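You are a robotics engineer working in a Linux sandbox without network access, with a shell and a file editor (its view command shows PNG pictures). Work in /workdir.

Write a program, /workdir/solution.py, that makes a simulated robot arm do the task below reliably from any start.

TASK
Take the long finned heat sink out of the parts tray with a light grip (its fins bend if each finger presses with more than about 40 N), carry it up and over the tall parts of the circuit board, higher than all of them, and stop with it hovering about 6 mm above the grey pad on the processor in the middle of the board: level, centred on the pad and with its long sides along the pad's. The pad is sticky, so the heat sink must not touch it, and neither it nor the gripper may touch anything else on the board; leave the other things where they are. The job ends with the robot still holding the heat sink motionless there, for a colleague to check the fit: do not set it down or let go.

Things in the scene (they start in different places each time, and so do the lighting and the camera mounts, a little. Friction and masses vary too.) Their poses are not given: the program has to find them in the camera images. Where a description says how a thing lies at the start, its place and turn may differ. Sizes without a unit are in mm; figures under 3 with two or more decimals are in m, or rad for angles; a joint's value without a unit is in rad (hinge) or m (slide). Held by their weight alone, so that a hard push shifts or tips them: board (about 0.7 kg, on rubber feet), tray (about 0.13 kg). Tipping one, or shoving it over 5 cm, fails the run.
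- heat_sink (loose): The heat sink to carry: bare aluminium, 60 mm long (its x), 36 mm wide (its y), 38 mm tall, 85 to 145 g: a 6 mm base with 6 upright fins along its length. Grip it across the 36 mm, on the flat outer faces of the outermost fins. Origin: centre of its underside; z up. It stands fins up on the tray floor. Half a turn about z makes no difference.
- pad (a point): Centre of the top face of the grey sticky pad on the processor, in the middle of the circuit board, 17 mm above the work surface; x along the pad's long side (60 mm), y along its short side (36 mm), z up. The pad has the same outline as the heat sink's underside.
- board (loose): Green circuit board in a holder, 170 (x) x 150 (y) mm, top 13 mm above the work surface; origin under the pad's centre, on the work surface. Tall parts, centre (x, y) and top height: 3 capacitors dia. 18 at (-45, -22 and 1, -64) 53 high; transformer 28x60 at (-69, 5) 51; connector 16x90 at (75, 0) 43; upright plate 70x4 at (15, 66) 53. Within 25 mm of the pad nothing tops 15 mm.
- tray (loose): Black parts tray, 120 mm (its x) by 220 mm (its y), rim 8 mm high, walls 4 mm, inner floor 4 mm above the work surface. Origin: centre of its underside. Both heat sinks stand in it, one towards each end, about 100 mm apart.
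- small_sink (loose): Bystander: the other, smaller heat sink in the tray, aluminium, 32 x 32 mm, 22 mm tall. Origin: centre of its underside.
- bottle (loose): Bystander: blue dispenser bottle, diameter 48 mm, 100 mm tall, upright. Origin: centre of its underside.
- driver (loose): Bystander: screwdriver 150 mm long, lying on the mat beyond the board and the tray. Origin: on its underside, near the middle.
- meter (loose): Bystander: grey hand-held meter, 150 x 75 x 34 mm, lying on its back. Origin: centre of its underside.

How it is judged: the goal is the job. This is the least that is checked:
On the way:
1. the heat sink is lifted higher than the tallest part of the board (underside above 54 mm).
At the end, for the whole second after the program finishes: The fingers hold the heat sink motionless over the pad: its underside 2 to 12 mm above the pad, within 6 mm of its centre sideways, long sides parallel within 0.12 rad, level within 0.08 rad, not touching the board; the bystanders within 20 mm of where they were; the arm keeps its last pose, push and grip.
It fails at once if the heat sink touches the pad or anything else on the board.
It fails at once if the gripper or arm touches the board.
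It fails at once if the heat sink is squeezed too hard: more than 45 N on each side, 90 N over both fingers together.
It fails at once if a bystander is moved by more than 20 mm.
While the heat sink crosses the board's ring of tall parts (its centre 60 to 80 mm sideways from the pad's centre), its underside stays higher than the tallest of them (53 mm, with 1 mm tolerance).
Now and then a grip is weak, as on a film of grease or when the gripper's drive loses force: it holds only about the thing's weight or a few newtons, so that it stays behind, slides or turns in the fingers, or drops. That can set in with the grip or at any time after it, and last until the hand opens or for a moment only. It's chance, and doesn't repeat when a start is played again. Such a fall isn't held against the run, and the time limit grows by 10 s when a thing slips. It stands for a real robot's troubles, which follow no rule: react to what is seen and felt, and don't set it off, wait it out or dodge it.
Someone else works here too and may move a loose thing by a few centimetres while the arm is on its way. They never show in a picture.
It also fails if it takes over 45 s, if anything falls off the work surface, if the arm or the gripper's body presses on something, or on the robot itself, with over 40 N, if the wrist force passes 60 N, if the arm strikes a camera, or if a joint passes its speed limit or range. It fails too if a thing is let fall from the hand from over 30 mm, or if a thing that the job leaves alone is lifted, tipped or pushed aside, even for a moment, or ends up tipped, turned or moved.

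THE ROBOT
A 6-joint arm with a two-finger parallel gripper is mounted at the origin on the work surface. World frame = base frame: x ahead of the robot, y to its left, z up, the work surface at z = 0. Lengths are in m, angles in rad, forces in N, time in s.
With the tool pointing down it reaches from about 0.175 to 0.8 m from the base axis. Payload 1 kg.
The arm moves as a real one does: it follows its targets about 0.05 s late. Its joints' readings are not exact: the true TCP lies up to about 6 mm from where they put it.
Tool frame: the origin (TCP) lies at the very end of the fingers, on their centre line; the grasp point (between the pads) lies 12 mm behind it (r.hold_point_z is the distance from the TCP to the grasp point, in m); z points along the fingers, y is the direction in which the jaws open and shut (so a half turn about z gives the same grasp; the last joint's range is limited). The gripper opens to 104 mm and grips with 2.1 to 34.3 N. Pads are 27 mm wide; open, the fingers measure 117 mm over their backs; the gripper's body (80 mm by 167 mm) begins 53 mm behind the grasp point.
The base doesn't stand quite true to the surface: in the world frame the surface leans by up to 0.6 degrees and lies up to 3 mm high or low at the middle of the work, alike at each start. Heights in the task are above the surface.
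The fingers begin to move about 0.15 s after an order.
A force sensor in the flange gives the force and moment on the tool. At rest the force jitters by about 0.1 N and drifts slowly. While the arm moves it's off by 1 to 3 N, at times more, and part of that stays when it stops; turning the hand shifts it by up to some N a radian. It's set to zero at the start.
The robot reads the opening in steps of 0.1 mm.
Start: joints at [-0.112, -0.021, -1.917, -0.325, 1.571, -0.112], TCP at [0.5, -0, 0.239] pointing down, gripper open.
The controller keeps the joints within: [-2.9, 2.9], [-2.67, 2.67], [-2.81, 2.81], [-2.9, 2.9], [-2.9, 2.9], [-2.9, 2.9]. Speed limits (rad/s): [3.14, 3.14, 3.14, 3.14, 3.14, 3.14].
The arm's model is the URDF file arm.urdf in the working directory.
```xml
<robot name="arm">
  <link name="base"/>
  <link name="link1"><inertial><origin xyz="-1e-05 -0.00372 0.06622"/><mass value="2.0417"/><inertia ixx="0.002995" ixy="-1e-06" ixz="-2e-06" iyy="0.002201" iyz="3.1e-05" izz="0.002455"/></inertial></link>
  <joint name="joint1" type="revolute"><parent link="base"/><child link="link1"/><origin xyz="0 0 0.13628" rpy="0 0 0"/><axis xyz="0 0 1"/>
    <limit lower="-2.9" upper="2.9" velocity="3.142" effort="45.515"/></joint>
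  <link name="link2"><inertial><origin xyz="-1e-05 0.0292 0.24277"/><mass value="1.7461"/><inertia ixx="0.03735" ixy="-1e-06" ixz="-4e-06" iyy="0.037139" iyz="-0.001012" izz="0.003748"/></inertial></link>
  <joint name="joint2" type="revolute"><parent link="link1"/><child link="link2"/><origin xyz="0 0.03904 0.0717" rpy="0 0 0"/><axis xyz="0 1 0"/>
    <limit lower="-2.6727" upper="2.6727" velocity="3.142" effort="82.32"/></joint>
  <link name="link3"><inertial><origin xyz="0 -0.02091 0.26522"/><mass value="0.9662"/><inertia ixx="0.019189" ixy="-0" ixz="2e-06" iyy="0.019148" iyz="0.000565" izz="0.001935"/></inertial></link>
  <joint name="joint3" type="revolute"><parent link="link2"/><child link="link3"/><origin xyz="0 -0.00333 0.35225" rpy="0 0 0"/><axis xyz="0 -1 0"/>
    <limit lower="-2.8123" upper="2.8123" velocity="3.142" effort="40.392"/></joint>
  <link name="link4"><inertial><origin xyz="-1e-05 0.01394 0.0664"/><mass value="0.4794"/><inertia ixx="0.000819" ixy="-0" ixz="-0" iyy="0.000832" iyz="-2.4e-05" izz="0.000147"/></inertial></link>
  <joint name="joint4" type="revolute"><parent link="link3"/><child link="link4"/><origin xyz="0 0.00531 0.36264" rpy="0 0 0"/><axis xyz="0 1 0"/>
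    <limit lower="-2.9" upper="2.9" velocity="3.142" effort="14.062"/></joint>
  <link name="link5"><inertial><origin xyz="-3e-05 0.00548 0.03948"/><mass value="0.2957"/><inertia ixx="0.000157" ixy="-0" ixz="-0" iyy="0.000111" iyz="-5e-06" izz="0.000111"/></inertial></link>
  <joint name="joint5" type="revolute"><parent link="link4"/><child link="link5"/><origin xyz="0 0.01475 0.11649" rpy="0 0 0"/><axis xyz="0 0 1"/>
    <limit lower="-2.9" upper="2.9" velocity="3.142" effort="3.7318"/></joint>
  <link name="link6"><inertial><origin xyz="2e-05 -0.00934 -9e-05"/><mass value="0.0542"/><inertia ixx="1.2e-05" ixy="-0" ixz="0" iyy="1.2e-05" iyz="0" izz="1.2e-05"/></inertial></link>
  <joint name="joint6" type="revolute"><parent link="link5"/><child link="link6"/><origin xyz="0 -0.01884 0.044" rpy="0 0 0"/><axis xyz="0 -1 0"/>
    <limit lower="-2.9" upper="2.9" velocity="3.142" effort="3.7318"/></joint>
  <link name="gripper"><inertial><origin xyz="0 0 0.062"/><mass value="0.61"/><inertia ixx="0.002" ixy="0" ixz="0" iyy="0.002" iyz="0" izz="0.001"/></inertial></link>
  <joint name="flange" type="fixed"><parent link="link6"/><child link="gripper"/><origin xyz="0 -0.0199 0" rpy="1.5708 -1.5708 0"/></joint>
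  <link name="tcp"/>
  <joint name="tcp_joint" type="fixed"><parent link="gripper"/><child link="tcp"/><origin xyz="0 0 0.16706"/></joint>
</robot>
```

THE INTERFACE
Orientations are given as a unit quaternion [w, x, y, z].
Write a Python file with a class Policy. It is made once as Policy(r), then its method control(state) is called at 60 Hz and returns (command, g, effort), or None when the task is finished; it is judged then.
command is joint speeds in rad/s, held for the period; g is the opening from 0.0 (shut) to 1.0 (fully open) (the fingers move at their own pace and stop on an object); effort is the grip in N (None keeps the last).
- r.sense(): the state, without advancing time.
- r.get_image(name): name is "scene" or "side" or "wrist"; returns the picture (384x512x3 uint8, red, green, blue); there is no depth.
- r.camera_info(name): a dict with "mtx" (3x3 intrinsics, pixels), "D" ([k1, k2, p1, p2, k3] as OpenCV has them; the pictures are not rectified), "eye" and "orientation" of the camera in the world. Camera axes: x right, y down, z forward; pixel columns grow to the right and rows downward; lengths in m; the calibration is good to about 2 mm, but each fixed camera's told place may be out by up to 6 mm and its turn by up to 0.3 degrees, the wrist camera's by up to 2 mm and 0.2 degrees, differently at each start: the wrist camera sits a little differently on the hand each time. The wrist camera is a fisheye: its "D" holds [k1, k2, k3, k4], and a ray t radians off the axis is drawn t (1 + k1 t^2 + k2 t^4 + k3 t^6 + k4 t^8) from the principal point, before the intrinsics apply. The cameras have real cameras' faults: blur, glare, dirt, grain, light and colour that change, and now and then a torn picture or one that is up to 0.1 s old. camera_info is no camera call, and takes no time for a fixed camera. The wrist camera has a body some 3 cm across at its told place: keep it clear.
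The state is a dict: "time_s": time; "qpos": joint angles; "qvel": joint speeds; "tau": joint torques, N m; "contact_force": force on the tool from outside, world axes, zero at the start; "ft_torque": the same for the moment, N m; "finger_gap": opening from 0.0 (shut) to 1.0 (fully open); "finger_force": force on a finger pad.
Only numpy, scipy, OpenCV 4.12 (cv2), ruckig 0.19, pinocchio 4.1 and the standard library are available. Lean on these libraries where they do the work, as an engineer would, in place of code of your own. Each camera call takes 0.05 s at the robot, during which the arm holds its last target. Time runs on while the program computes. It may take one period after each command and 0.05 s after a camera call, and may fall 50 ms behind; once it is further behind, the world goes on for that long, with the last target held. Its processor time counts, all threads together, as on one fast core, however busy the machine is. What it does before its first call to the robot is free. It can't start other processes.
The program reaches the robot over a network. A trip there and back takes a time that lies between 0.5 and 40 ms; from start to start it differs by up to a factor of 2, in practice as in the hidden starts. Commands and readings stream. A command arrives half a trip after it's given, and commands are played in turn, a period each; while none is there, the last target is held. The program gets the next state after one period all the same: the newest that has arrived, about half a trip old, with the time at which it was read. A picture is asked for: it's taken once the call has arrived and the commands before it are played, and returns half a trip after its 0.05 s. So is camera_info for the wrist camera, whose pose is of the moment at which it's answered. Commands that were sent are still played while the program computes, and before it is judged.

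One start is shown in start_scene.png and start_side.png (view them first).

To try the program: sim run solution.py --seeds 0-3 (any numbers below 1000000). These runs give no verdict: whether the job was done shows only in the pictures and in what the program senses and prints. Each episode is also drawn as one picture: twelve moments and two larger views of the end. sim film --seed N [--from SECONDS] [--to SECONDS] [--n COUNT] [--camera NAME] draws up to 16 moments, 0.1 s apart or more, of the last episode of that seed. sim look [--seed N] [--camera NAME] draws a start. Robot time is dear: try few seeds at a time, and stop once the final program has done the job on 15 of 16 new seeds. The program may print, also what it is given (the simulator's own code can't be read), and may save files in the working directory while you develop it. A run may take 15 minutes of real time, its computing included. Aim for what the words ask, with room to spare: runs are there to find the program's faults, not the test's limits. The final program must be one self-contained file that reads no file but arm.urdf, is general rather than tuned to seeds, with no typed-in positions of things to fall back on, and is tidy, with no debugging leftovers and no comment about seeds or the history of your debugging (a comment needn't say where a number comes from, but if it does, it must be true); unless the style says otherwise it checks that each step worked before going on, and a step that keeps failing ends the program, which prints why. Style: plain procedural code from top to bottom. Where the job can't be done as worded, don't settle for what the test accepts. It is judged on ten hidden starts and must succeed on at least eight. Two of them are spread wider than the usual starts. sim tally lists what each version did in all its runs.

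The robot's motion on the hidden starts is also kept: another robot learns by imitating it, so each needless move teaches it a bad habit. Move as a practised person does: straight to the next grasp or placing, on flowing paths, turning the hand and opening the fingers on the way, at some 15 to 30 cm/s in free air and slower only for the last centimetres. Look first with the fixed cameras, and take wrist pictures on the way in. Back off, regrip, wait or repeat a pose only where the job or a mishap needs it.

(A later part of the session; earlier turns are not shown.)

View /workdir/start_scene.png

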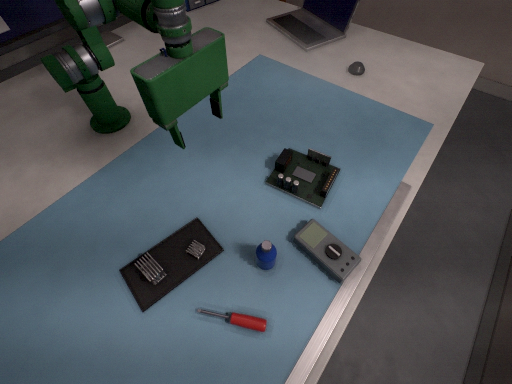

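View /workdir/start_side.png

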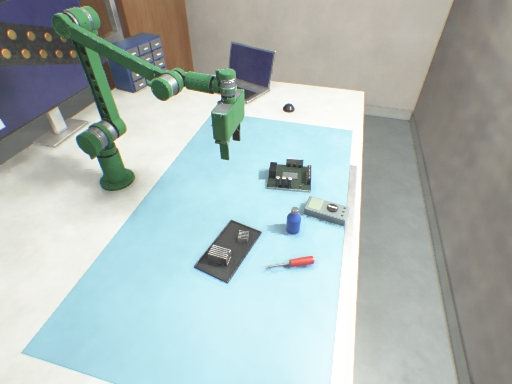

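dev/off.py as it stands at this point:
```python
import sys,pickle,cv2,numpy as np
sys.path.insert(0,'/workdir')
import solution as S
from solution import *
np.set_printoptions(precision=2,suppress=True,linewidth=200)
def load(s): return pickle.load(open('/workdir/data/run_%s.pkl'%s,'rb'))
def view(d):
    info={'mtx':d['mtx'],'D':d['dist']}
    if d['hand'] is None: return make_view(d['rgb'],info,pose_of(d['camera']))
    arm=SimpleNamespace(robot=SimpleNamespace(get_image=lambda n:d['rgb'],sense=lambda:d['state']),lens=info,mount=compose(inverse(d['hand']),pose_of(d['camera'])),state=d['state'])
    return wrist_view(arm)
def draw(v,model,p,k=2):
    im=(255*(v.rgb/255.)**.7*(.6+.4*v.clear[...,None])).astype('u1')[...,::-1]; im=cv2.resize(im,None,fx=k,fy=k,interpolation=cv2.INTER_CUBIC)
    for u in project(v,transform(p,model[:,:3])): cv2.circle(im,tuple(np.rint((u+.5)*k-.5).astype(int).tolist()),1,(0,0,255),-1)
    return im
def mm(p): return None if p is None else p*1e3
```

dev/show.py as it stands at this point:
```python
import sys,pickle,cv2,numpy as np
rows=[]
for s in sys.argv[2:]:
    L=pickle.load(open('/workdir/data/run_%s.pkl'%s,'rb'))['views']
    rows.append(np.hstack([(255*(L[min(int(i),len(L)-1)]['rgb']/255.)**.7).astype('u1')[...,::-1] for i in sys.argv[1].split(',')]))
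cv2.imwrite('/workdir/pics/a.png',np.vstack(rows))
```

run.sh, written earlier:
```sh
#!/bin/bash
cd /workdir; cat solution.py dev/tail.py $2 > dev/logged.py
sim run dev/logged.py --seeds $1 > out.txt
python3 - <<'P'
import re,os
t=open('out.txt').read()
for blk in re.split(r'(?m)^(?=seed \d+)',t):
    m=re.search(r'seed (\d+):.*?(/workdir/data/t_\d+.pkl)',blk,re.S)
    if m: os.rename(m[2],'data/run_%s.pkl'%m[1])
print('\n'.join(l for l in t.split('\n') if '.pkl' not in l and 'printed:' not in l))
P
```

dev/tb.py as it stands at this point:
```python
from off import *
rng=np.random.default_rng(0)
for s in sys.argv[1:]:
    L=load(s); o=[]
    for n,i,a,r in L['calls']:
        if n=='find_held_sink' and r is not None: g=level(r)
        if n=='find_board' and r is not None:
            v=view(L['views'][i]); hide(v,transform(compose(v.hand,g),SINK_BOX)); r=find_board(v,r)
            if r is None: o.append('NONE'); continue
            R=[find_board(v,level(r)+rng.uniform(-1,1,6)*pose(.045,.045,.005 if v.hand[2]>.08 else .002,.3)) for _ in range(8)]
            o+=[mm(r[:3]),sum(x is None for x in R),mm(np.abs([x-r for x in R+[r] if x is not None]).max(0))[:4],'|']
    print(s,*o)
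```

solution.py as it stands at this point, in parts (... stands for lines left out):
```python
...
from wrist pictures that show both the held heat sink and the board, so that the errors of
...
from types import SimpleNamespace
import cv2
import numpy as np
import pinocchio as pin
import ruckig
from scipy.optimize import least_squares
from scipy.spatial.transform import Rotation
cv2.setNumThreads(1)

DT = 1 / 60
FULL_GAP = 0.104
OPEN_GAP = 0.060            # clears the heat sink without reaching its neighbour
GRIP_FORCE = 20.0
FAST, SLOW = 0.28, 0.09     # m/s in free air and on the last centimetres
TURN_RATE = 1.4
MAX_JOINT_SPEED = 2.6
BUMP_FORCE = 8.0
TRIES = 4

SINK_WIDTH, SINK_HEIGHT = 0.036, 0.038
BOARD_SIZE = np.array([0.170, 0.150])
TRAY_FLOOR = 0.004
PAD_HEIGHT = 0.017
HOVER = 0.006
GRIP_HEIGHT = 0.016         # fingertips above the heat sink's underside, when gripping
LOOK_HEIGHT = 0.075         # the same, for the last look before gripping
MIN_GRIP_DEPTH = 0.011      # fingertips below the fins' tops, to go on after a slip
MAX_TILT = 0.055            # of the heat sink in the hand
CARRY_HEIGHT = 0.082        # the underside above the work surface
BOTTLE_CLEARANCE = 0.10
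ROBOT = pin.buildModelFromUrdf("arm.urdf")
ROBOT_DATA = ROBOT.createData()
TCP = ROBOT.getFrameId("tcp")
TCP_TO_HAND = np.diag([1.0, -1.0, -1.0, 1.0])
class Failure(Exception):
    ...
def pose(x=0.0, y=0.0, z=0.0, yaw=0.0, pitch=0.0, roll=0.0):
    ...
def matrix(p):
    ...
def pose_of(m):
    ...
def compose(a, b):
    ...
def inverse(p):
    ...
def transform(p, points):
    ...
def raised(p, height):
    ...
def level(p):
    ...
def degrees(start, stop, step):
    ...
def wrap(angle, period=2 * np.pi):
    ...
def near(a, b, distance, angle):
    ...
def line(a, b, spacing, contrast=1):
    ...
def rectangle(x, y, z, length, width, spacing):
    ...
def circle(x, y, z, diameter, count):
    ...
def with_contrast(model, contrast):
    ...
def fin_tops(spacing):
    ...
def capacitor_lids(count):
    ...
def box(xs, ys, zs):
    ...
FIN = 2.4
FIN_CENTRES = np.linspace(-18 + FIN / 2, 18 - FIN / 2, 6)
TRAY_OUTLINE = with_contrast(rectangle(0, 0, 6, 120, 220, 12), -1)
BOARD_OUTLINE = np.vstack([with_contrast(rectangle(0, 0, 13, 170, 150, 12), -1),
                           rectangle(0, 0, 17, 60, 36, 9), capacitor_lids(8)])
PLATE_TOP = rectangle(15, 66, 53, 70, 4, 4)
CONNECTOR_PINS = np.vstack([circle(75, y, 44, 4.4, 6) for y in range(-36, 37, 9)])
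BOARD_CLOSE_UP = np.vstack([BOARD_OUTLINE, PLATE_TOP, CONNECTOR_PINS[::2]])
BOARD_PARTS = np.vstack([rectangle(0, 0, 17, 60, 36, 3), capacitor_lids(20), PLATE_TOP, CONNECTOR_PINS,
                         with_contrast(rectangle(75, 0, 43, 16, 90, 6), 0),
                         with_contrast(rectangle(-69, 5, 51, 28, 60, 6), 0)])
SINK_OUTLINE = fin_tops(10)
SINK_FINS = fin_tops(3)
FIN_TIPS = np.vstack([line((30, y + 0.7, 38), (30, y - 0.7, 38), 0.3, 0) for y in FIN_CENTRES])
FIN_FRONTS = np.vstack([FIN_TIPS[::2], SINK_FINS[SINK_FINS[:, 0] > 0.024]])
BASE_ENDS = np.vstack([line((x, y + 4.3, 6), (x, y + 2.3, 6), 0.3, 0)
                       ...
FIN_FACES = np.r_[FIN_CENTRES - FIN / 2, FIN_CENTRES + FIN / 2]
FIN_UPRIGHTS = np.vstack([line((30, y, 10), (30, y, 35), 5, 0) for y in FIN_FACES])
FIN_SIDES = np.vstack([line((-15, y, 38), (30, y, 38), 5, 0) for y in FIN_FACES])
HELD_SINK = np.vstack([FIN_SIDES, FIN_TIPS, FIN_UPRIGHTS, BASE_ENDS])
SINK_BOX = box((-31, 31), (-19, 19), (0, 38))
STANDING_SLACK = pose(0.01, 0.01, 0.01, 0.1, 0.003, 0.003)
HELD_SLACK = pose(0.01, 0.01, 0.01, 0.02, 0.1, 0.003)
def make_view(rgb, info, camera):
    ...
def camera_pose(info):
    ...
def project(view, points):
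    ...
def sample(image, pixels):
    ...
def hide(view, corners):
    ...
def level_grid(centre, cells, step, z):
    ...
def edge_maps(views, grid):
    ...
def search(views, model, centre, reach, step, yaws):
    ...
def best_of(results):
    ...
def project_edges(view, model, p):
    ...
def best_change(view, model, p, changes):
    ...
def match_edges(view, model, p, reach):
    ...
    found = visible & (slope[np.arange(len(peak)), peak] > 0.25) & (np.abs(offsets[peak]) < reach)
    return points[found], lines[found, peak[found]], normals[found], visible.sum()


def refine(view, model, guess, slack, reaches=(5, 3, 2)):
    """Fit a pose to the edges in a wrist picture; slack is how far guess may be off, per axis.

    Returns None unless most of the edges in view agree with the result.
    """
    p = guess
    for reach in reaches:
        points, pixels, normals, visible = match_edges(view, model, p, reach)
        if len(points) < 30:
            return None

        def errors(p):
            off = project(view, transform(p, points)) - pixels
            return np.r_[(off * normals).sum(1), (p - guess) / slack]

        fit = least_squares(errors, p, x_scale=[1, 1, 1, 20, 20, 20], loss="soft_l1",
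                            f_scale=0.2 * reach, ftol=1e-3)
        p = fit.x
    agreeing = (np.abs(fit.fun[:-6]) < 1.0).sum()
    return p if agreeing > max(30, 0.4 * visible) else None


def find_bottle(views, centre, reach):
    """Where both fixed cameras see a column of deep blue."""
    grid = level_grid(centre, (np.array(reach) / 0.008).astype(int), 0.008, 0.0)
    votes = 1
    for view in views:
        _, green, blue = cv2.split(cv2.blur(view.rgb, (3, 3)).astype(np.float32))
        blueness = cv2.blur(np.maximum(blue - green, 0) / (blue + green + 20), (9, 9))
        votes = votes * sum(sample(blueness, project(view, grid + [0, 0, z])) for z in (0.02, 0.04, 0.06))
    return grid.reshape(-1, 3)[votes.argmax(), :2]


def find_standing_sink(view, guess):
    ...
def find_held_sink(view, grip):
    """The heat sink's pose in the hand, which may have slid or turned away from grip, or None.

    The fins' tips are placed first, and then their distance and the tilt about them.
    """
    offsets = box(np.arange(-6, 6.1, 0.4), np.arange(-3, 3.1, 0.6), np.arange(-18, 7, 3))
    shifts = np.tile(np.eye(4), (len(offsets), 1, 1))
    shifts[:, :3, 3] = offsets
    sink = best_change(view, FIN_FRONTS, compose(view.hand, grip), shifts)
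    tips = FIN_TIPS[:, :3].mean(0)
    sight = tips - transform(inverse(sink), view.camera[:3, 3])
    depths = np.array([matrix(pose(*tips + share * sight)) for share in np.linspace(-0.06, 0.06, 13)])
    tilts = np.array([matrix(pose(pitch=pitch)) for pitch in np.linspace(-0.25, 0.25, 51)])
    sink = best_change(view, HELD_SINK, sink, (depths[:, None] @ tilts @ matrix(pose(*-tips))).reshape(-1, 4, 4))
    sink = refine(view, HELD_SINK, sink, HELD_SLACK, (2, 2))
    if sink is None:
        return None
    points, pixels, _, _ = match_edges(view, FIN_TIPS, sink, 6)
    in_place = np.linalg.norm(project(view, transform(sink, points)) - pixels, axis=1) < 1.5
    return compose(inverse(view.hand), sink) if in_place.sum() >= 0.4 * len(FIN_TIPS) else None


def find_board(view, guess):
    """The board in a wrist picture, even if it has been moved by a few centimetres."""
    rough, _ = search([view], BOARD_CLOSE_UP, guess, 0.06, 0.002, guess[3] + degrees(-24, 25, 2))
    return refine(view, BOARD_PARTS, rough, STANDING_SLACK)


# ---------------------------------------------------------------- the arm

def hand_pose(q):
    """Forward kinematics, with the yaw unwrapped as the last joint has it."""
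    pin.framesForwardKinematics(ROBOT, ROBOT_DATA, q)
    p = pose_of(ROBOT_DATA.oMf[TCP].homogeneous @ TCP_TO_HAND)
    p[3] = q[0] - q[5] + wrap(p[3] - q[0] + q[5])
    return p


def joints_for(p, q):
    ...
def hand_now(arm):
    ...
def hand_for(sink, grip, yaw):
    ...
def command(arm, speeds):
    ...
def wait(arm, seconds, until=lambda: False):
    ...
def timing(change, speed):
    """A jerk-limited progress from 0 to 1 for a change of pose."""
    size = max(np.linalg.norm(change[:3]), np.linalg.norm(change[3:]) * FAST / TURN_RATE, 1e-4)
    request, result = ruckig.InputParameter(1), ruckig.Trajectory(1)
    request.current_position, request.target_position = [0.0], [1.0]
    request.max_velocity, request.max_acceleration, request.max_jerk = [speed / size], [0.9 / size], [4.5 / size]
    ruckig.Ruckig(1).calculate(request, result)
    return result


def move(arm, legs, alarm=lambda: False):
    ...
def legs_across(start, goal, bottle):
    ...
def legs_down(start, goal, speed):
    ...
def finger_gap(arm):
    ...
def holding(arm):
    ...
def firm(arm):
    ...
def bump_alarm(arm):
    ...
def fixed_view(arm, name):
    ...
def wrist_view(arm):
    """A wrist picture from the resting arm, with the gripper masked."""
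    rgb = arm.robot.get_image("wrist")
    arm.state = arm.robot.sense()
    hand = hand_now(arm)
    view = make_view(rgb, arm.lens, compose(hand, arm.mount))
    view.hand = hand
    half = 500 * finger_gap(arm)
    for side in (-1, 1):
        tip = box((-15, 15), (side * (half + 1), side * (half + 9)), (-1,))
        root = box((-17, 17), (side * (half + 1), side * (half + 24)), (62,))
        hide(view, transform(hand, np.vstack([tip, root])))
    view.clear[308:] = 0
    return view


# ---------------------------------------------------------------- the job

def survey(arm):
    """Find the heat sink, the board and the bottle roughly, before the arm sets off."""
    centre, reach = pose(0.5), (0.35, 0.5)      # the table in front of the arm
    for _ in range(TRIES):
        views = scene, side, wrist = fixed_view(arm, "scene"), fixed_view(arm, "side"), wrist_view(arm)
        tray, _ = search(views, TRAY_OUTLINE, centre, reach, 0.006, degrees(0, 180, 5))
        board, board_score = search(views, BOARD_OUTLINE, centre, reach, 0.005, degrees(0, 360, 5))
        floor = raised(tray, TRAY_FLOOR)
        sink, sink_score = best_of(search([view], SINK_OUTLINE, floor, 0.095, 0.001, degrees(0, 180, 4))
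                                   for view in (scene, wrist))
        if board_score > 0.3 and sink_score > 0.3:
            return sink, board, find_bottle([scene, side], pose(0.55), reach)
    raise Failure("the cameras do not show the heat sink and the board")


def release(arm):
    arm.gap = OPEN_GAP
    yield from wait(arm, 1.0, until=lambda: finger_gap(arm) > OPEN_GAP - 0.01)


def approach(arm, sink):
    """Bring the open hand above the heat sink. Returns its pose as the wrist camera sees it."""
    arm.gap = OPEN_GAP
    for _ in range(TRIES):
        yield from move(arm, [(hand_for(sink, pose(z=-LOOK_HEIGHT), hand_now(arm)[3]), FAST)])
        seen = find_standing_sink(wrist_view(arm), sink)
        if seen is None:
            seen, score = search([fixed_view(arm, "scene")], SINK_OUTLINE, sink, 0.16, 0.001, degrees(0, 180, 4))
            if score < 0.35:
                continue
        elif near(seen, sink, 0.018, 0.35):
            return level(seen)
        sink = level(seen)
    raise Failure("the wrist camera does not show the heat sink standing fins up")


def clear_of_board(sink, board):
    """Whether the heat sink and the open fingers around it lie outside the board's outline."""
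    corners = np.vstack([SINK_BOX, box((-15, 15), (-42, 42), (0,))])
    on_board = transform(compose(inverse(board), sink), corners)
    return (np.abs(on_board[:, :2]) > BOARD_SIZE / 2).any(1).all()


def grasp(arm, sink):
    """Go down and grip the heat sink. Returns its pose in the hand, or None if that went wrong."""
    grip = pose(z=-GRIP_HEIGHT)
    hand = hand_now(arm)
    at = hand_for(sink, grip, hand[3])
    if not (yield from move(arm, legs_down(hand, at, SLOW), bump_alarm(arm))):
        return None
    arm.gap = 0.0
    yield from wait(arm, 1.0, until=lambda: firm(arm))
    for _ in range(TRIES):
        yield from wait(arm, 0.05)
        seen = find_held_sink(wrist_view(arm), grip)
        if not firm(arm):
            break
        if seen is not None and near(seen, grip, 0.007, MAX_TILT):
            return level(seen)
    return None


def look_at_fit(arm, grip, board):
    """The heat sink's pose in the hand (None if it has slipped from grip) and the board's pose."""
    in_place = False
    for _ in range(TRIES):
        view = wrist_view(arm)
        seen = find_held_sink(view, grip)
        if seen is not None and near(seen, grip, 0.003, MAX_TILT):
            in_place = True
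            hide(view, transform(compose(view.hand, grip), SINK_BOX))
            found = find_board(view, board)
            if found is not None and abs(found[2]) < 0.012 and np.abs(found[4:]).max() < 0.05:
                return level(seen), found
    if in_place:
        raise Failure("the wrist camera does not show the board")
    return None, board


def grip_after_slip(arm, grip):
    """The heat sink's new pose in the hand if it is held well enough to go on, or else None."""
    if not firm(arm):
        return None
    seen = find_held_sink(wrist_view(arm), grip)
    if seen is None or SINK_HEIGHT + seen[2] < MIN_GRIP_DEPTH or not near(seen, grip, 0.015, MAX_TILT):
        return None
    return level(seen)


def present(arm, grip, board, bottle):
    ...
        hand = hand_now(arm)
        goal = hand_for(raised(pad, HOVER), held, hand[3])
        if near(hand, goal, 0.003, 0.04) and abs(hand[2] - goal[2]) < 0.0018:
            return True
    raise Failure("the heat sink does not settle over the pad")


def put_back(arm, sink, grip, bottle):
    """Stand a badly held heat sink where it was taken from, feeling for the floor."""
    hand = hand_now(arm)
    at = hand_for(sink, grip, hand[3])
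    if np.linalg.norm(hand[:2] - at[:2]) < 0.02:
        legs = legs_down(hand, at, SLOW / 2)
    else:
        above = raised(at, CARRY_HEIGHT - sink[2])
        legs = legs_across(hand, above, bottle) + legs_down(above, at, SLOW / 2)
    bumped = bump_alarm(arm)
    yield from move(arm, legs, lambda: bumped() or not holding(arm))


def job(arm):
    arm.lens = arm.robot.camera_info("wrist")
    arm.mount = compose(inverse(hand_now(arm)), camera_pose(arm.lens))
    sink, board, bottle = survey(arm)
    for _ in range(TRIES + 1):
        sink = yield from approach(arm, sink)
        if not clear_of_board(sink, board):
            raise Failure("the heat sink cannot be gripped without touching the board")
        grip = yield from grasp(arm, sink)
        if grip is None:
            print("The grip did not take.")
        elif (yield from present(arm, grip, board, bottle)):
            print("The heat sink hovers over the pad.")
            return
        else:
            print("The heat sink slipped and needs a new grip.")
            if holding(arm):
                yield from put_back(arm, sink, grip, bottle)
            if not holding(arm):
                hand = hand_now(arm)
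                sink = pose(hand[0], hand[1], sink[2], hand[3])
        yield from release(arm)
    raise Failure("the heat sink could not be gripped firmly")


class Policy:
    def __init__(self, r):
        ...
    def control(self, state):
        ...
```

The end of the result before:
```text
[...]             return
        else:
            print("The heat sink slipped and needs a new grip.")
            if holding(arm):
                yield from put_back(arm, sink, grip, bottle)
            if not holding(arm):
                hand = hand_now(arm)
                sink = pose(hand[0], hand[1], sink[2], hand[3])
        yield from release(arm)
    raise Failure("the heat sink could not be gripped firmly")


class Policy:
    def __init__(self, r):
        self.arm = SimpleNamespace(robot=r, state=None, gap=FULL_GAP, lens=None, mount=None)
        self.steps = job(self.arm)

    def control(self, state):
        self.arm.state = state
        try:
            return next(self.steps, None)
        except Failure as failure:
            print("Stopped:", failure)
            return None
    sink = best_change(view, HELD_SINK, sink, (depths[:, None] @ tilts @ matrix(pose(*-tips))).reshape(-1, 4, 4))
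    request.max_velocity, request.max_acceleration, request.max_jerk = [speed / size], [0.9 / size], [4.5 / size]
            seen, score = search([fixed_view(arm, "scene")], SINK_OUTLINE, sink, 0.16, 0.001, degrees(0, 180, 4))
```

```bash
cd /workdir; python3 - <<'E'
s=open('solution.py').read()
def rep(a,b):
    global s
    assert a in s,a; s=s.replace(a,b)
def sub(a,b,new):
    global s
    i=s.index(a); j=s.index(b,i); s=s[:i]+new+s[j:]
sub("def wrap(","def near(",'''def wrap(angle):
    return (angle + np.pi) % (2 * np.pi) - np.pi


''')
rep("unless most of the edges","unless enough of the edges")
rep("    sink = best_change(view, HELD_SINK, sink, (depths[:, None] @ tilts @ matrix(pose(*-tips))).reshape(-1, 4, 4))","    about_tips = depths[:, None] @ tilts @ matrix(pose(*-tips))\n    sink = best_change(view, HELD_SINK, sink, about_tips.reshape(-1, 4, 4))")
rep("    request.max_velocity, request.max_acceleration, request.max_jerk = [speed / size], [0.9 / size], [4.5 / size]","    request.max_velocity = [speed / size]\n    request.max_acceleration = [ACCELERATION / size]\n    request.max_jerk = [JERK / size]")
rep("TURN_RATE = 1.4","ACCELERATION, JERK = 0.9, 4.5\nTURN_RATE = 1.4")
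rep('''            seen, score = search([fixed_view(arm, "scene")],''','''            scene = fixed_view(arm, "scene")
            seen, score = search([scene],''')
rep("view.clear[308:]","view.clear[GRIPPER_ROW:]")
rep("TRIES = 4\n","GRIPPER_ROW = 308           # the gripper's body fills wrist pictures from about this row down\nTRIES = 4\n")
rep("half = 500 * finger_gap(arm)","half = 1000 * finger_gap(arm) / 2")
rep("tray, _ = search","tray, tray_score = search")
sub("        floor = raised(tray","def release(",'''        if tray_score > 0.3 and board_score > 0.22:
            break
    else:
        raise Failure("the cameras do not show the tray and the board")
    floor = raised(tray, TRAY_FLOOR)
    sink, sink_score = best_of(search([view], SINK_OUTLINE, floor, 0.095, 0.001, degrees(0, 180, 4))
                               for view in (scene, wrist))
    if sink_score < 0.35:                       # too faint from here: look from above the tray
        sink = floor
    return sink, board, find_bottle([scene, side], centre, reach + [0.05, 0])


''')
rep("centre, reach = pose(0.5), (0.35, 0.5)      # the","centre, reach = pose(0.5), np.array([0.35, 0.5])    # the")
rep("(np.array(reach) / 0.008)","(reach / 0.008)")
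rep("    if sink_score < 0.35:                       # too","    if sink_score < 0.35:                               # too")
sub("    for _ in range(TRIES + 1):\n        sink = yield","class Policy",'''    between_fingers = False
    for _ in range(TRIES + 1):
        if not between_fingers:
            sink = yield from approach(arm, sink)
            if not clear_of_board(sink, board):
                raise Failure("the heat sink cannot be gripped without touching the board")
            if not (yield from descend(arm, sink)):
                print("The fingers bumped into something.")
                continue
        grip = yield from grasp(arm)
        if grip is not None and (yield from present(arm, grip, board, bottle)):
            print("The heat sink hovers over the pad.")
            return
        print("The heat sink needs a new grip.")
        lifted = hand_now(arm)[2] > sink[2] + GRIP_HEIGHT + 0.003
        between_fingers = holding(arm) and not firm(arm) and not lifted
        if lifted and holding(arm):
            yield from put_back(arm, sink, bottle)
        if not holding(arm):
            hand = hand_now(arm)
            sink = pose(hand[0], hand[1], sink[2], hand[3])
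        yield from release(arm)
    raise Failure("the heat sink could not be gripped firmly")


''')
sub("def grasp(","    arm.gap = 0.0",'''def descend(arm, sink):
    """Lower the open fingers on either side of the heat sink. Returns False on a bump."""
    hand = hand_now(arm)
    legs = legs_down(hand, hand_for(sink, PLANNED_GRIP, hand[3]), SLOW)
    return (yield from move(arm, legs, bump_alarm(arm)))


def grasp(arm):
    """Close the fingers. Returns the heat sink's pose in the hand, or None if it is not held well."""
''')
rep('''        seen = find_held_sink(wrist_view(arm), grip)
        if not firm''','''        seen = find_held_sink(wrist_view(arm), PLANNED_GRIP)
        if not firm''')
rep("near(seen, grip, 0.007,","near(seen, PLANNED_GRIP, 0.007,")
rep("def put_back(arm, sink, grip, bottle)","def put_back(arm, sink, bottle)")
rep("at = hand_for(sink, grip, hand[3])","at = hand_for(sink, PLANNED_GRIP, hand[3])")
rep("the job\n\ndef survey","the job\n\nPLANNED_GRIP = pose(z=-GRIP_HEIGHT)\n\n\ndef survey")
open('solution.py','w').write(s)
E
python3 - <<'E'
import sys; sys.path.insert(0,'dev')
from off import *
for s in range(20):
    V=[view(d) for d in load(s)['views'][:3]]; o=[]
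    for blank in (0,1):
        if blank: V[2].clear[:]=0
        o.append((search(V,TRAY_OUTLINE,pose(.5),(.35,.5),.006,degrees(0,180,5)),search(V,BOARD_OUTLINE,pose(.5),(.35,.5),.005,degrees(0,360,5))))
    print(s,*[(round(o[0][k][1],2),round(o[1][k][1],2),mm(o[0][k][0]-o[1][k][0])[[0,1,3]]) for k in (0,1)])
E
```

```text
0 (0.74, 0.46, array([0., 6., 0.])) (0.67, 0.45, array([0., 0., 0.]))
1 (0.9, 0.6, array([-6.,  0.,  0.])) (0.5, 0.39, array([0., 0., 0.]))
2 (0.79, 0.58, array([-6.,  6.,  0.])) (0.78, 0.53, array([0., 0., 0.]))
3 (0.86, 0.62, array([0., 0., 0.])) (0.72, 0.49, array([0., 5., 0.]))
4 (0.83, 0.62, array([0., 0., 0.])) (0.69, 0.5, array([0., 0., 0.]))
5 (0.82, 0.55, array([ 0.  ,  0.  , 87.27])) (0.62, 0.43, array([5., 5., 0.]))
6 (0.89, 0.58, array([0., 0., 0.])) (0.74, 0.53, array([0., 0., 0.]))
7 (0.95, 0.63, array([0., 6., 0.])) (0.57, 0.46, array([0., 5., 0.]))
8 (0.88, 0.6, array([ 0.  ,  0.  , 87.27])) (0.65, 0.51, array([0., 0., 0.]))
9 (0.78, 0.58, array([0., 0., 0.])) (0.49, 0.37, array([0., 0., 0.]))
10 (0.74, 0.46, array([0., 0., 0.])) (0.61, 0.4, array([0., 0., 0.]))
11 (0.89, 0.61, array([0., 0., 0.])) (0.51, 0.46, array([0., 0., 0.]))
12 (0.79, 0.6, array([0., 0., 0.])) (0.44, 0.35, array([   10.  ,     0.  , -3228.86]))
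13 (0.87, 0.61, array([0., 0., 0.])) (0.68, 0.49, array([5., 0., 0.]))
14 (0.95, 0.63, array([6., 0., 0.])) (0.66, 0.45, array([5., 0., 0.]))
15 (0.88, 0.59, array([0., 0., 0.])) (0.7, 0.54, array([0., 0., 0.]))
16 (0.91, 0.6, array([-6.,  6.,  0.])) (0.72, 0.49, array([0., 5., 0.]))
17 (0.67, 0.52, array([6., 0., 0.])) (0.64, 0.42, array([0., 0., 0.]))
18 (0.91, 0.6, array([0., 0., 0.])) (0.6, 0.43, array([0., 0., 0.]))
19 (0.9, 0.59, array([0., 0., 0.])) (0.77, 0.52, array([0., 0., 0.]))
```

```bash
cd /workdir; python3 - <<'E'
s=open('solution.py').read()
i=s.index("def find_board("); j=s.index("# ---------------------------------------------------------------- the arm")
s=s[:i]+'''def find_board(view, guess):
    """The board in a wrist picture, even if it has been moved or its turn was misjudged from afar."""
    slight = degrees(-16, 17, 2)
    for turns in (np.r_[slight, slight + np.pi], degrees(0, 360, 2)):
        rough, _ = search([view], BOARD_CLOSE_UP, guess, 0.06, 0.002, guess[3] + turns)
        board = refine(view, BOARD_PARTS, rough, STANDING_SLACK)
        if board is not None and abs(board[2]) < 0.012 and np.abs(board[4:]).max() < 0.05:
            return board
    return None


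'''+s[j:]
s=s.replace("if found is not None and abs(found[2]) < 0.012 and np.abs(found[4:]).max() < 0.05:","if found is not None:")
open('solution.py','w').write(s)
E
sed -i 's/,.3)) for _ in range(8)/,.4)+pose(yaw=k*np.pi\/2)) for k in range(8)/; s/np.abs(\[x-r for/np.abs([wrap(x-r) for/' dev/tb.py; python3 dev/tb.py 0 1 4 8 9 12 14 17 18 19; awk 'length>110' solution.py; sim run solution.py --seeds 100-107 | grep -v printed
```

```text
0 [ 565.41 -210.14   -1.06] 0 [0.01 0.02 0.05 0.3 ] | [ 564.76 -210.54   -0.71] 0 [0.01 0.03 0.04 0.31] |
1 [407.98 163.71  -1.69] 0 [11.17 18.73  0.83 28.05] | [407.47 163.79  -1.4 ] 0 [0.06 0.28 0.09 8.16] |
4 [ 571.71 -221.26   -3.44] 0 [0.01 0.01 0.03 0.15] | [ 571.03 -221.81   -2.77] 0 [0.03 0.02 0.05 0.24] |
8 [ 648.36 -205.14   -0.67] 0 [0.03 0.02 0.04 0.26] | [ 647.42 -205.96   -0.35] 0 [0.04 0.03 0.05 0.43] |
9 [445.4  282.92  -1.29] 0 [0.08 0.03 0.15 0.8 ] | [445.13 282.4   -0.78] 0 [0.16 0.28 0.43 4.47] |
12 [405.69 252.26  -0.61] 0 [0.01 0.01 0.03 0.14] | [404.91 252.05  -0.54] 0 [0.01 0.01 0.04 0.26] |
14 [623.24 205.41  -0.4 ] 0 [0.04 0.04 0.02 0.99] | [622.35 205.89  -0.26] 0 [0.14 0.1  0.03 3.05] |
17 [ 573.17 -225.46    0.06] 0 [0.01 0.03 0.05 0.24] | [ 572.42 -225.67    0.26] 0 [0.01 0.03 0.02 0.26] |
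18 [690.61  89.88   1.31] 0 [0.01 0.   0.01 0.09] | [689.89  89.83   1.3 ] 0 [0.01 0.01 0.03 0.14] |
19 [505.35 257.15  -1.05] 0 [0.01 0.01 0.03 0.2 ] | [504.41 257.24  -0.76] 0 [0.01 0.01 0.02 0.12] |
seed 100: ran (8.14 s, 0.4 s of it while the program computed)
  peaks (forces smoothed over 0.04 s; joint_speed as a share of its limit): {'wrist_N': 1.62, 'joint_speed': 0.54}
    The heat sink hovers over the pad.
seed 101: ran (9.02 s, 0.49 s of it while the program computed)
  peaks (forces smoothed over 0.04 s; joint_speed as a share of its limit): {'wrist_N': 1.96, 'joint_speed': 0.21}
    The grip weakened.
    The heat sink hovers over the pad.
seed 102: ran (8.53 s, 0.33 s of it while the program computed)
  peaks (forces smoothed over 0.04 s; joint_speed as a share of its limit): {'wrist_N': 1.89, 'joint_speed': 0.39}; upsets: ['board was moved 26 mm at 4.7 s']
    The heat sink hovers over the pad.
seed 103: ran (8.88 s, 0.4 s of it while the program computed)
  peaks (forces smoothed over 0.04 s; joint_speed as a share of its limit): {'wrist_N': 1.52, 'joint_speed': 0.17}; upsets: ['board was moved 18 mm at 5.0 s']
    The heat sink hovers over the pad.
seed 104: ran (8.72 s, 0.52 s of it while the program computed)
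  peaks (forces smoothed over 0.04 s; joint_speed as a share of its limit): {'wrist_N': 2.01, 'joint_speed': 0.21}
    The heat sink hovers over the pad.
seed 105: ran (8.67 s, 0.45 s of it while the program computed)
  peaks (forces smoothed over 0.04 s; joint_speed as a share of its limit): {'wrist_N': 2.09, 'joint_speed': 0.33}; upsets: ['board was moved 29 mm at 4.9 s']
    The heat sink hovers over the pad.
seed 106: ran (11.17 s, 0.71 s of it while the program computed)
  peaks (forces smoothed over 0.04 s; joint_speed as a share of its limit): {'wrist_N': 1.57, 'joint_speed': 0.38}
    Stopped: the heat sink does not settle over the pad
seed 107: ran (8.61 s, 0.42 s of it while the program computed)
  peaks (forces smoothed over 0.04 s; joint_speed as a share of its limit): {'wrist_N': 1.91, 'joint_speed': 0.25}
    The heat sink hovers over the pad.
seed 100 drawn, picture: /workdir/pics/film_55_100.png
seed 101 drawn, picture: /workdir/pics/film_55_101.png
seed 102 drawn, picture: /workdir/pics/film_55_102.png
seed 103 drawn, picture: /workdir/pics/film_55_103.png
seed 104 drawn, picture: /workdir/pics/film_55_104.png
seed 105 drawn, picture: /workdir/pics/film_55_105.png
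seed 106 drawn, picture: /workdir/pics/film_55_106.png
seed 107 drawn, picture: /workdir/pics/film_55_107.png
8 run
```

```bash
cd /workdir; dev/run.sh 106; python3 dev/show.py 4,5,6,7 106; python3 - <<'E'
import sys; sys.path.insert(0,'dev')
from off import *
for d in load(106)['views'][5:]: print(mm(d['hand']))
E
```

View /workdir/pics/a.png

View /workdir/pics/film_55_106.png

```text
seed 106: ran (8.32 s, 0.47 s of it while the program computed)
  peaks (forces smoothed over 0.04 s; joint_speed as a share of its limit): {'wrist_N': 1.57, 'joint_speed': 0.38}
    1.68 find_standing_sink 3 [ 0.5285 -0.0235  0.0017  2.6283 -0.     -0.0001] 18ms
    3.18 find_held_sink 4 [ 0.001  -0.0012 -0.0144  0.0001 -0.0101  0.0018] 46ms
    5.03 find_held_sink 5 [ 0.0009 -0.0011 -0.0122  0.0005  0.0063  0.0004] 50ms
    5.03 find_board 5 [ 0.6697  0.0814  0.0004  0.4816 -0.0009 -0.0032] 48ms
    6.25 find_held_sink 6 [ 0.0008 -0.0013 -0.015   0.0016 -0.0116  0.0008] 54ms
    6.25 find_board 6 [ 0.6691  0.0812  0.0007  0.4832  0.0005 -0.0011] 60ms
    6.83 find_held_sink 7 [ 0.0008 -0.0013 -0.0154  0.0018 -0.0129  0.0007] 47ms
    6.83 find_board 7 [ 0.6691  0.0806  0.0006  0.4817  0.0004 -0.0016] 47ms
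    The heat sink hovers over the pad.
seed 106 drawn, picture: /workdir/pics/film_56_106.png
1 run

[663.04  76.55  96.74 527.43   1.02  -1.34]
[668.81  83.1   35.45 480.49  -0.64  -0.53]
[667.81  78.82  38.11 477.34   1.21   0.11]
```

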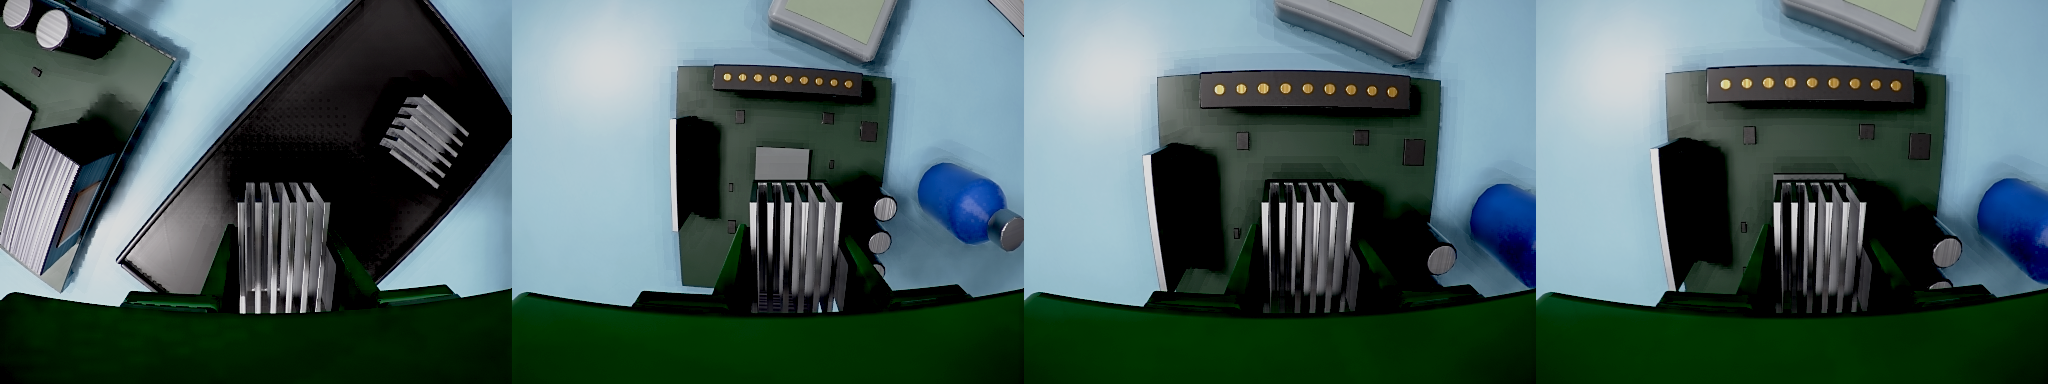

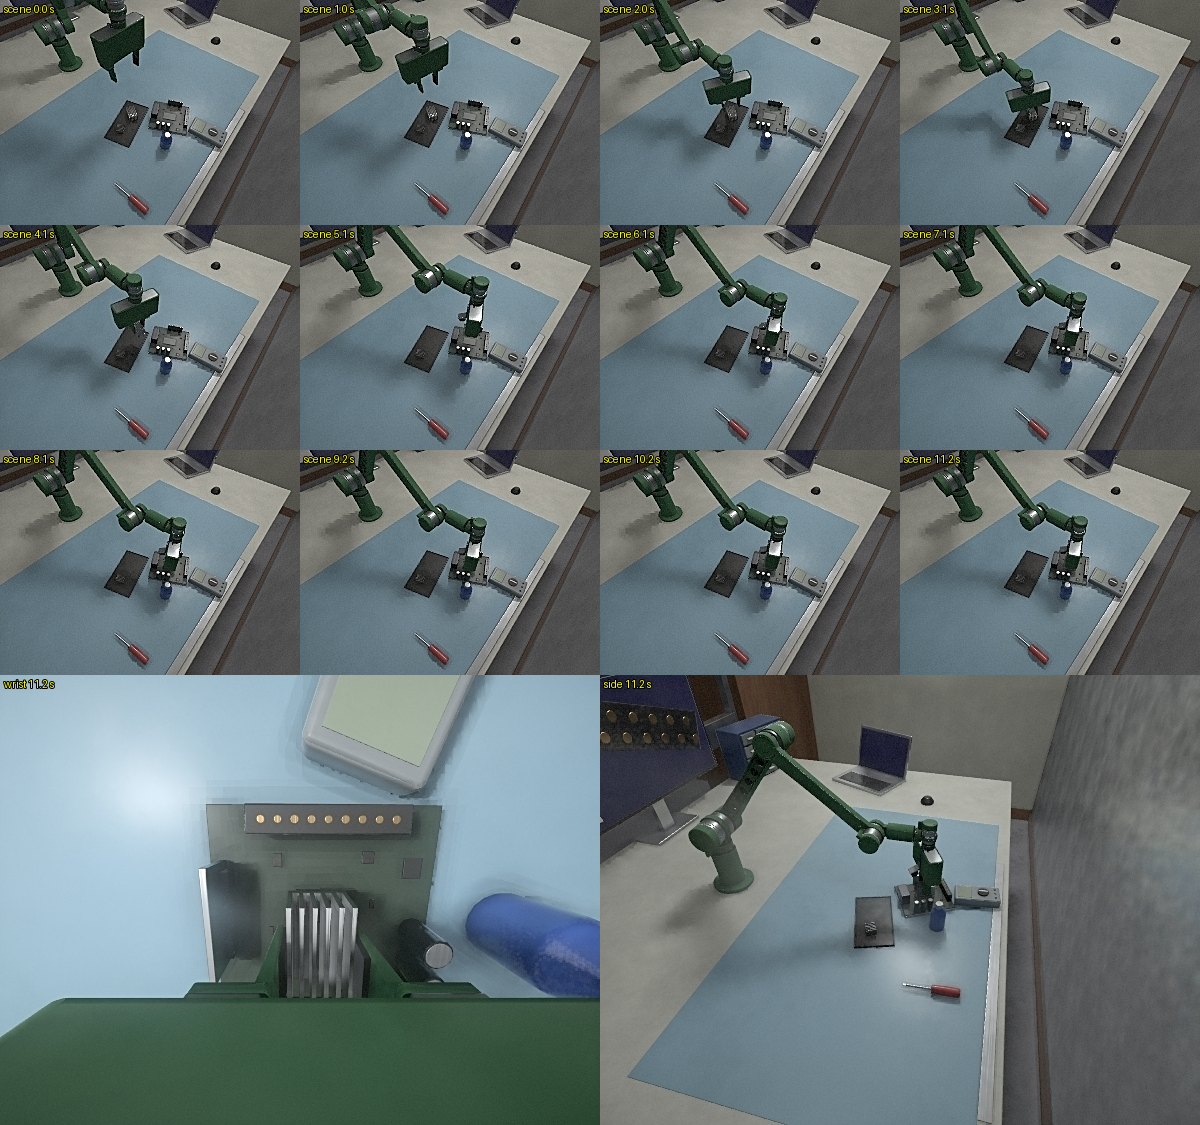

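```bash
cd /workdir; python3 - <<'E'
import sys; sys.path.insert(0,'dev')
from off import *
for s,a,b in ((106,4.6,7),(14,6.6,8.0),(12,8.3,9.6)):
    L=load(s); q=np.array([-0.112,-0.021,-1.917,-0.325,1.571,-0.112]); print(s)
    for k,(st,o) in enumerate(L['states']):
        if a<st['time_s']<b and k%4==0: print('%.2f'%st['time_s'],mm(hand_pose(q))[:3],mm(hand_pose(st['qpos'])-hand_pose(q)))
        if o: q=q+o[0]/60
E
```

```text
106
4.63 [650.94  66.64  96.67] [-11.49  -8.41   0.23 -81.72  -0.53   1.79]
4.70 [657.36  71.31  96.68] [ -8.69  -4.81   0.26 -57.15  -0.79   1.67]
4.77 [661.19  74.09  96.68] [ -5.74  -1.73   0.25 -32.65  -0.79   1.49]
4.83 [662.89  75.33  96.68] [ -3.15   0.16   0.23 -12.91  -0.95   1.74]
4.90 [663.32  75.64  96.68] [-1.45  1.18  0.19 -1.02 -0.7   1.45]
4.97 [663.33  75.65  96.68] [-0.66  1.2   0.14  2.98 -0.34  0.85]
5.03 [663.33  75.65  96.68] [-0.46  1.03  0.08  3.11 -0.14  0.57]
5.27 [663.38  75.7   96.47] [-0.13  0.76  0.22  2.46 -0.1   0.06]
5.33 [663.66  75.99  94.97] [-0.31  0.36  1.58  4.09  0.06 -0.07]
5.40 [664.39  76.74  91.09] [-0.67 -0.4   4.35  7.64  0.01 -0.36]
5.47 [665.48  77.84  85.37] [-0.76 -1.4   6.98 10.36 -0.69 -1.15]
5.53 [666.67  79.06  79.04] [-0.96 -2.39  7.66 10.6  -0.04 -1.19]
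5.60 [667.73  80.14  72.67] [-1.06 -3.1   7.2   8.17  1.03 -0.67]
5.67 [668.41  80.83  66.24] [-0.67 -3.34  6.97  2.91  1.21 -0.33]
5.73 [668.65  81.08  59.95] [-0.02 -3.15  6.9  -2.37  1.02 -0.53]
5.80 [668.68  81.11  53.87] [ 0.92 -2.38  7.38 -3.76 -0.19 -2.09]
5.87 [668.67  81.11  47.87] [ 1.55 -1.22  8.06 -3.06 -2.7  -1.34]
5.93 [668.67  81.11  42.13] [ 1.33 -0.39  7.69 -1.97 -2.61 -0.7 ]
6.00 [668.67  81.11  37.81] [ 0.85  0.28  5.81 -0.94 -1.63 -0.25]
6.07 [668.67  81.11  35.86] [ 0.29  0.81  2.58 -0.09 -0.26  0.26]
6.13 [668.67  81.11  35.49] [-0.06  1.21  0.2   0.72  0.51  0.43]
6.20 [668.67  81.11  35.49] [ 0.07  1.57 -0.15  1.39 -0.34  0.22]
6.45 [668.67  81.11  35.5 ] [ 0.07  2.14 -0.1   2.68 -0.59 -0.03]
6.52 [668.54  80.98  35.88] [ 0.3   1.77 -0.45  1.96 -0.66 -0.43]
6.58 [668.1   80.53  37.17] [ 0.68  1.7  -1.85  1.07 -0.71 -0.46]
6.65 [667.67  80.11  38.41] [ 0.25  1.33 -3.15  0.52  1.42  0.41]
6.72 [667.56  80.    38.73] [ 0.02  0.64 -2.18  0.29  1.44  0.37]
6.78 [667.56  80.    38.73] [ 0.21 -0.03 -1.01 -0.3   0.47 -0.08]
14
6.62 [624.84 206.34  61.74] [ 0.31  0.35  6.41  1.75 -0.19  0.86]
6.68 [624.84 206.36  55.71] [-0.28  1.91  6.21  3.09 -0.15  0.61]
6.75 [624.84 206.36  49.71] [-0.74  3.35  6.13  4.06  2.7  -2.81]
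6.82 [624.84 206.36  44.06] [-0.51  2.36  5.79  3.69  0.16  0.22]
6.88 [624.84 206.36  39.96] [-0.5   1.91  4.12  2.69  0.34 -0.73]
6.95 [624.84 206.36  38.24] [-0.52  0.97  1.35  1.75 -1.38 -0.24]
7.02 [624.84 206.36  37.96] [-0.31  0.21 -0.32  0.5  -1.4  -0.28]
7.08 [624.84 206.36  37.96] [ 0.23 -0.58 -0.34 -0.86 -0.55  0.48]
7.31 [624.84 206.36  37.96] [ 0.4  -1.11 -0.35 -1.71 -0.58  0.59]
7.38 [624.84 206.36  37.96] [ 0.42 -1.05 -0.32 -1.67 -0.44  0.58]
7.44 [624.84 206.36  37.96] [ 0.41 -1.05 -0.32 -1.65 -0.47  0.61]
7.51 [624.84 206.36  37.96] [ 0.4  -1.07 -0.34 -1.72 -0.45  0.45]
7.58 [624.84 206.36  37.96] [ 0.33 -0.87 -0.35 -1.38 -0.51  0.48]
7.64 [624.84 206.36  37.96] [ 0.26 -0.6  -0.33 -0.97 -0.42  0.52]
7.71 [624.84 206.36  37.96] [ 0.19 -0.39 -0.32 -0.62 -0.43  0.54]
7.78 [624.84 206.36  37.96] [ 0.13 -0.23 -0.34 -0.36 -0.47  0.5 ]
7.84 [624.84 206.36  37.87] [ 0.08 -0.12 -0.26 -0.2  -0.48  0.49]
7.91 [624.84 206.36  37.48] [ 0.07 -0.05  0.15 -0.07 -0.45  0.52]
7.97 [624.84 206.36  37.08] [ 0.07 -0.01  0.56 -0.01 -0.41  0.55]
12
8.32 [406.14 253.15  63.71] [ 0.82 -0.02  8.07 -0.63 -0.33  0.66]
8.38 [406.14 253.14  57.71] [ 0.64  0.23  7.98 -0.9  -0.08  1.43]
8.45 [406.13 253.14  51.88] [ 0.68  0.2   7.8  -1.04 -0.22  1.42]
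8.52 [406.13 253.14  47.29] [ 0.69 -0.03  6.41 -1.15 -0.25  0.6 ]
8.58 [406.13 253.14  45.04] [ 0.55 -0.47  3.38 -1.03  0.05 -1.49]
8.65 [406.13 253.14  44.53] [ 0.22 -0.43  0.67 -0.81  0.78 -1.34]
8.72 [406.13 253.14  44.53] [ 0.31 -0.32 -0.14 -0.6   0.06 -1.32]
8.78 [406.13 253.14  44.53] [ 0.43 -0.14 -0.03 -0.41 -0.71 -1.  ]
9.04 [406.13 253.14  44.53] [ 0.26  0.11 -0.06 -0.06 -0.46 -0.41]
9.11 [406.13 253.14  44.53] [ 0.26  0.14 -0.04 -0.04 -0.49 -0.32]
9.18 [406.13 253.14  44.53] [ 0.26  0.16 -0.03 -0.03 -0.5  -0.25]
9.24 [406.13 253.14  44.53] [ 0.25  0.16 -0.04 -0.03 -0.45 -0.22]
9.31 [406.13 253.14  44.53] [ 0.24  0.17 -0.05 -0.02 -0.41 -0.19]
9.38 [406.13 253.14  44.53] [ 0.23  0.17 -0.06 -0.01 -0.38 -0.17]
9.44 [406.13 253.14  44.53] [ 0.23  0.18 -0.05 -0.01 -0.4  -0.15]
9.51 [406.13 253.14  44.5 ] [ 0.19  0.17 -0.05 -0.   -0.32 -0.16]
9.57 [406.13 253.14  44.15] [ 0.18  0.15  0.29 -0.03 -0.29 -0.17]
```

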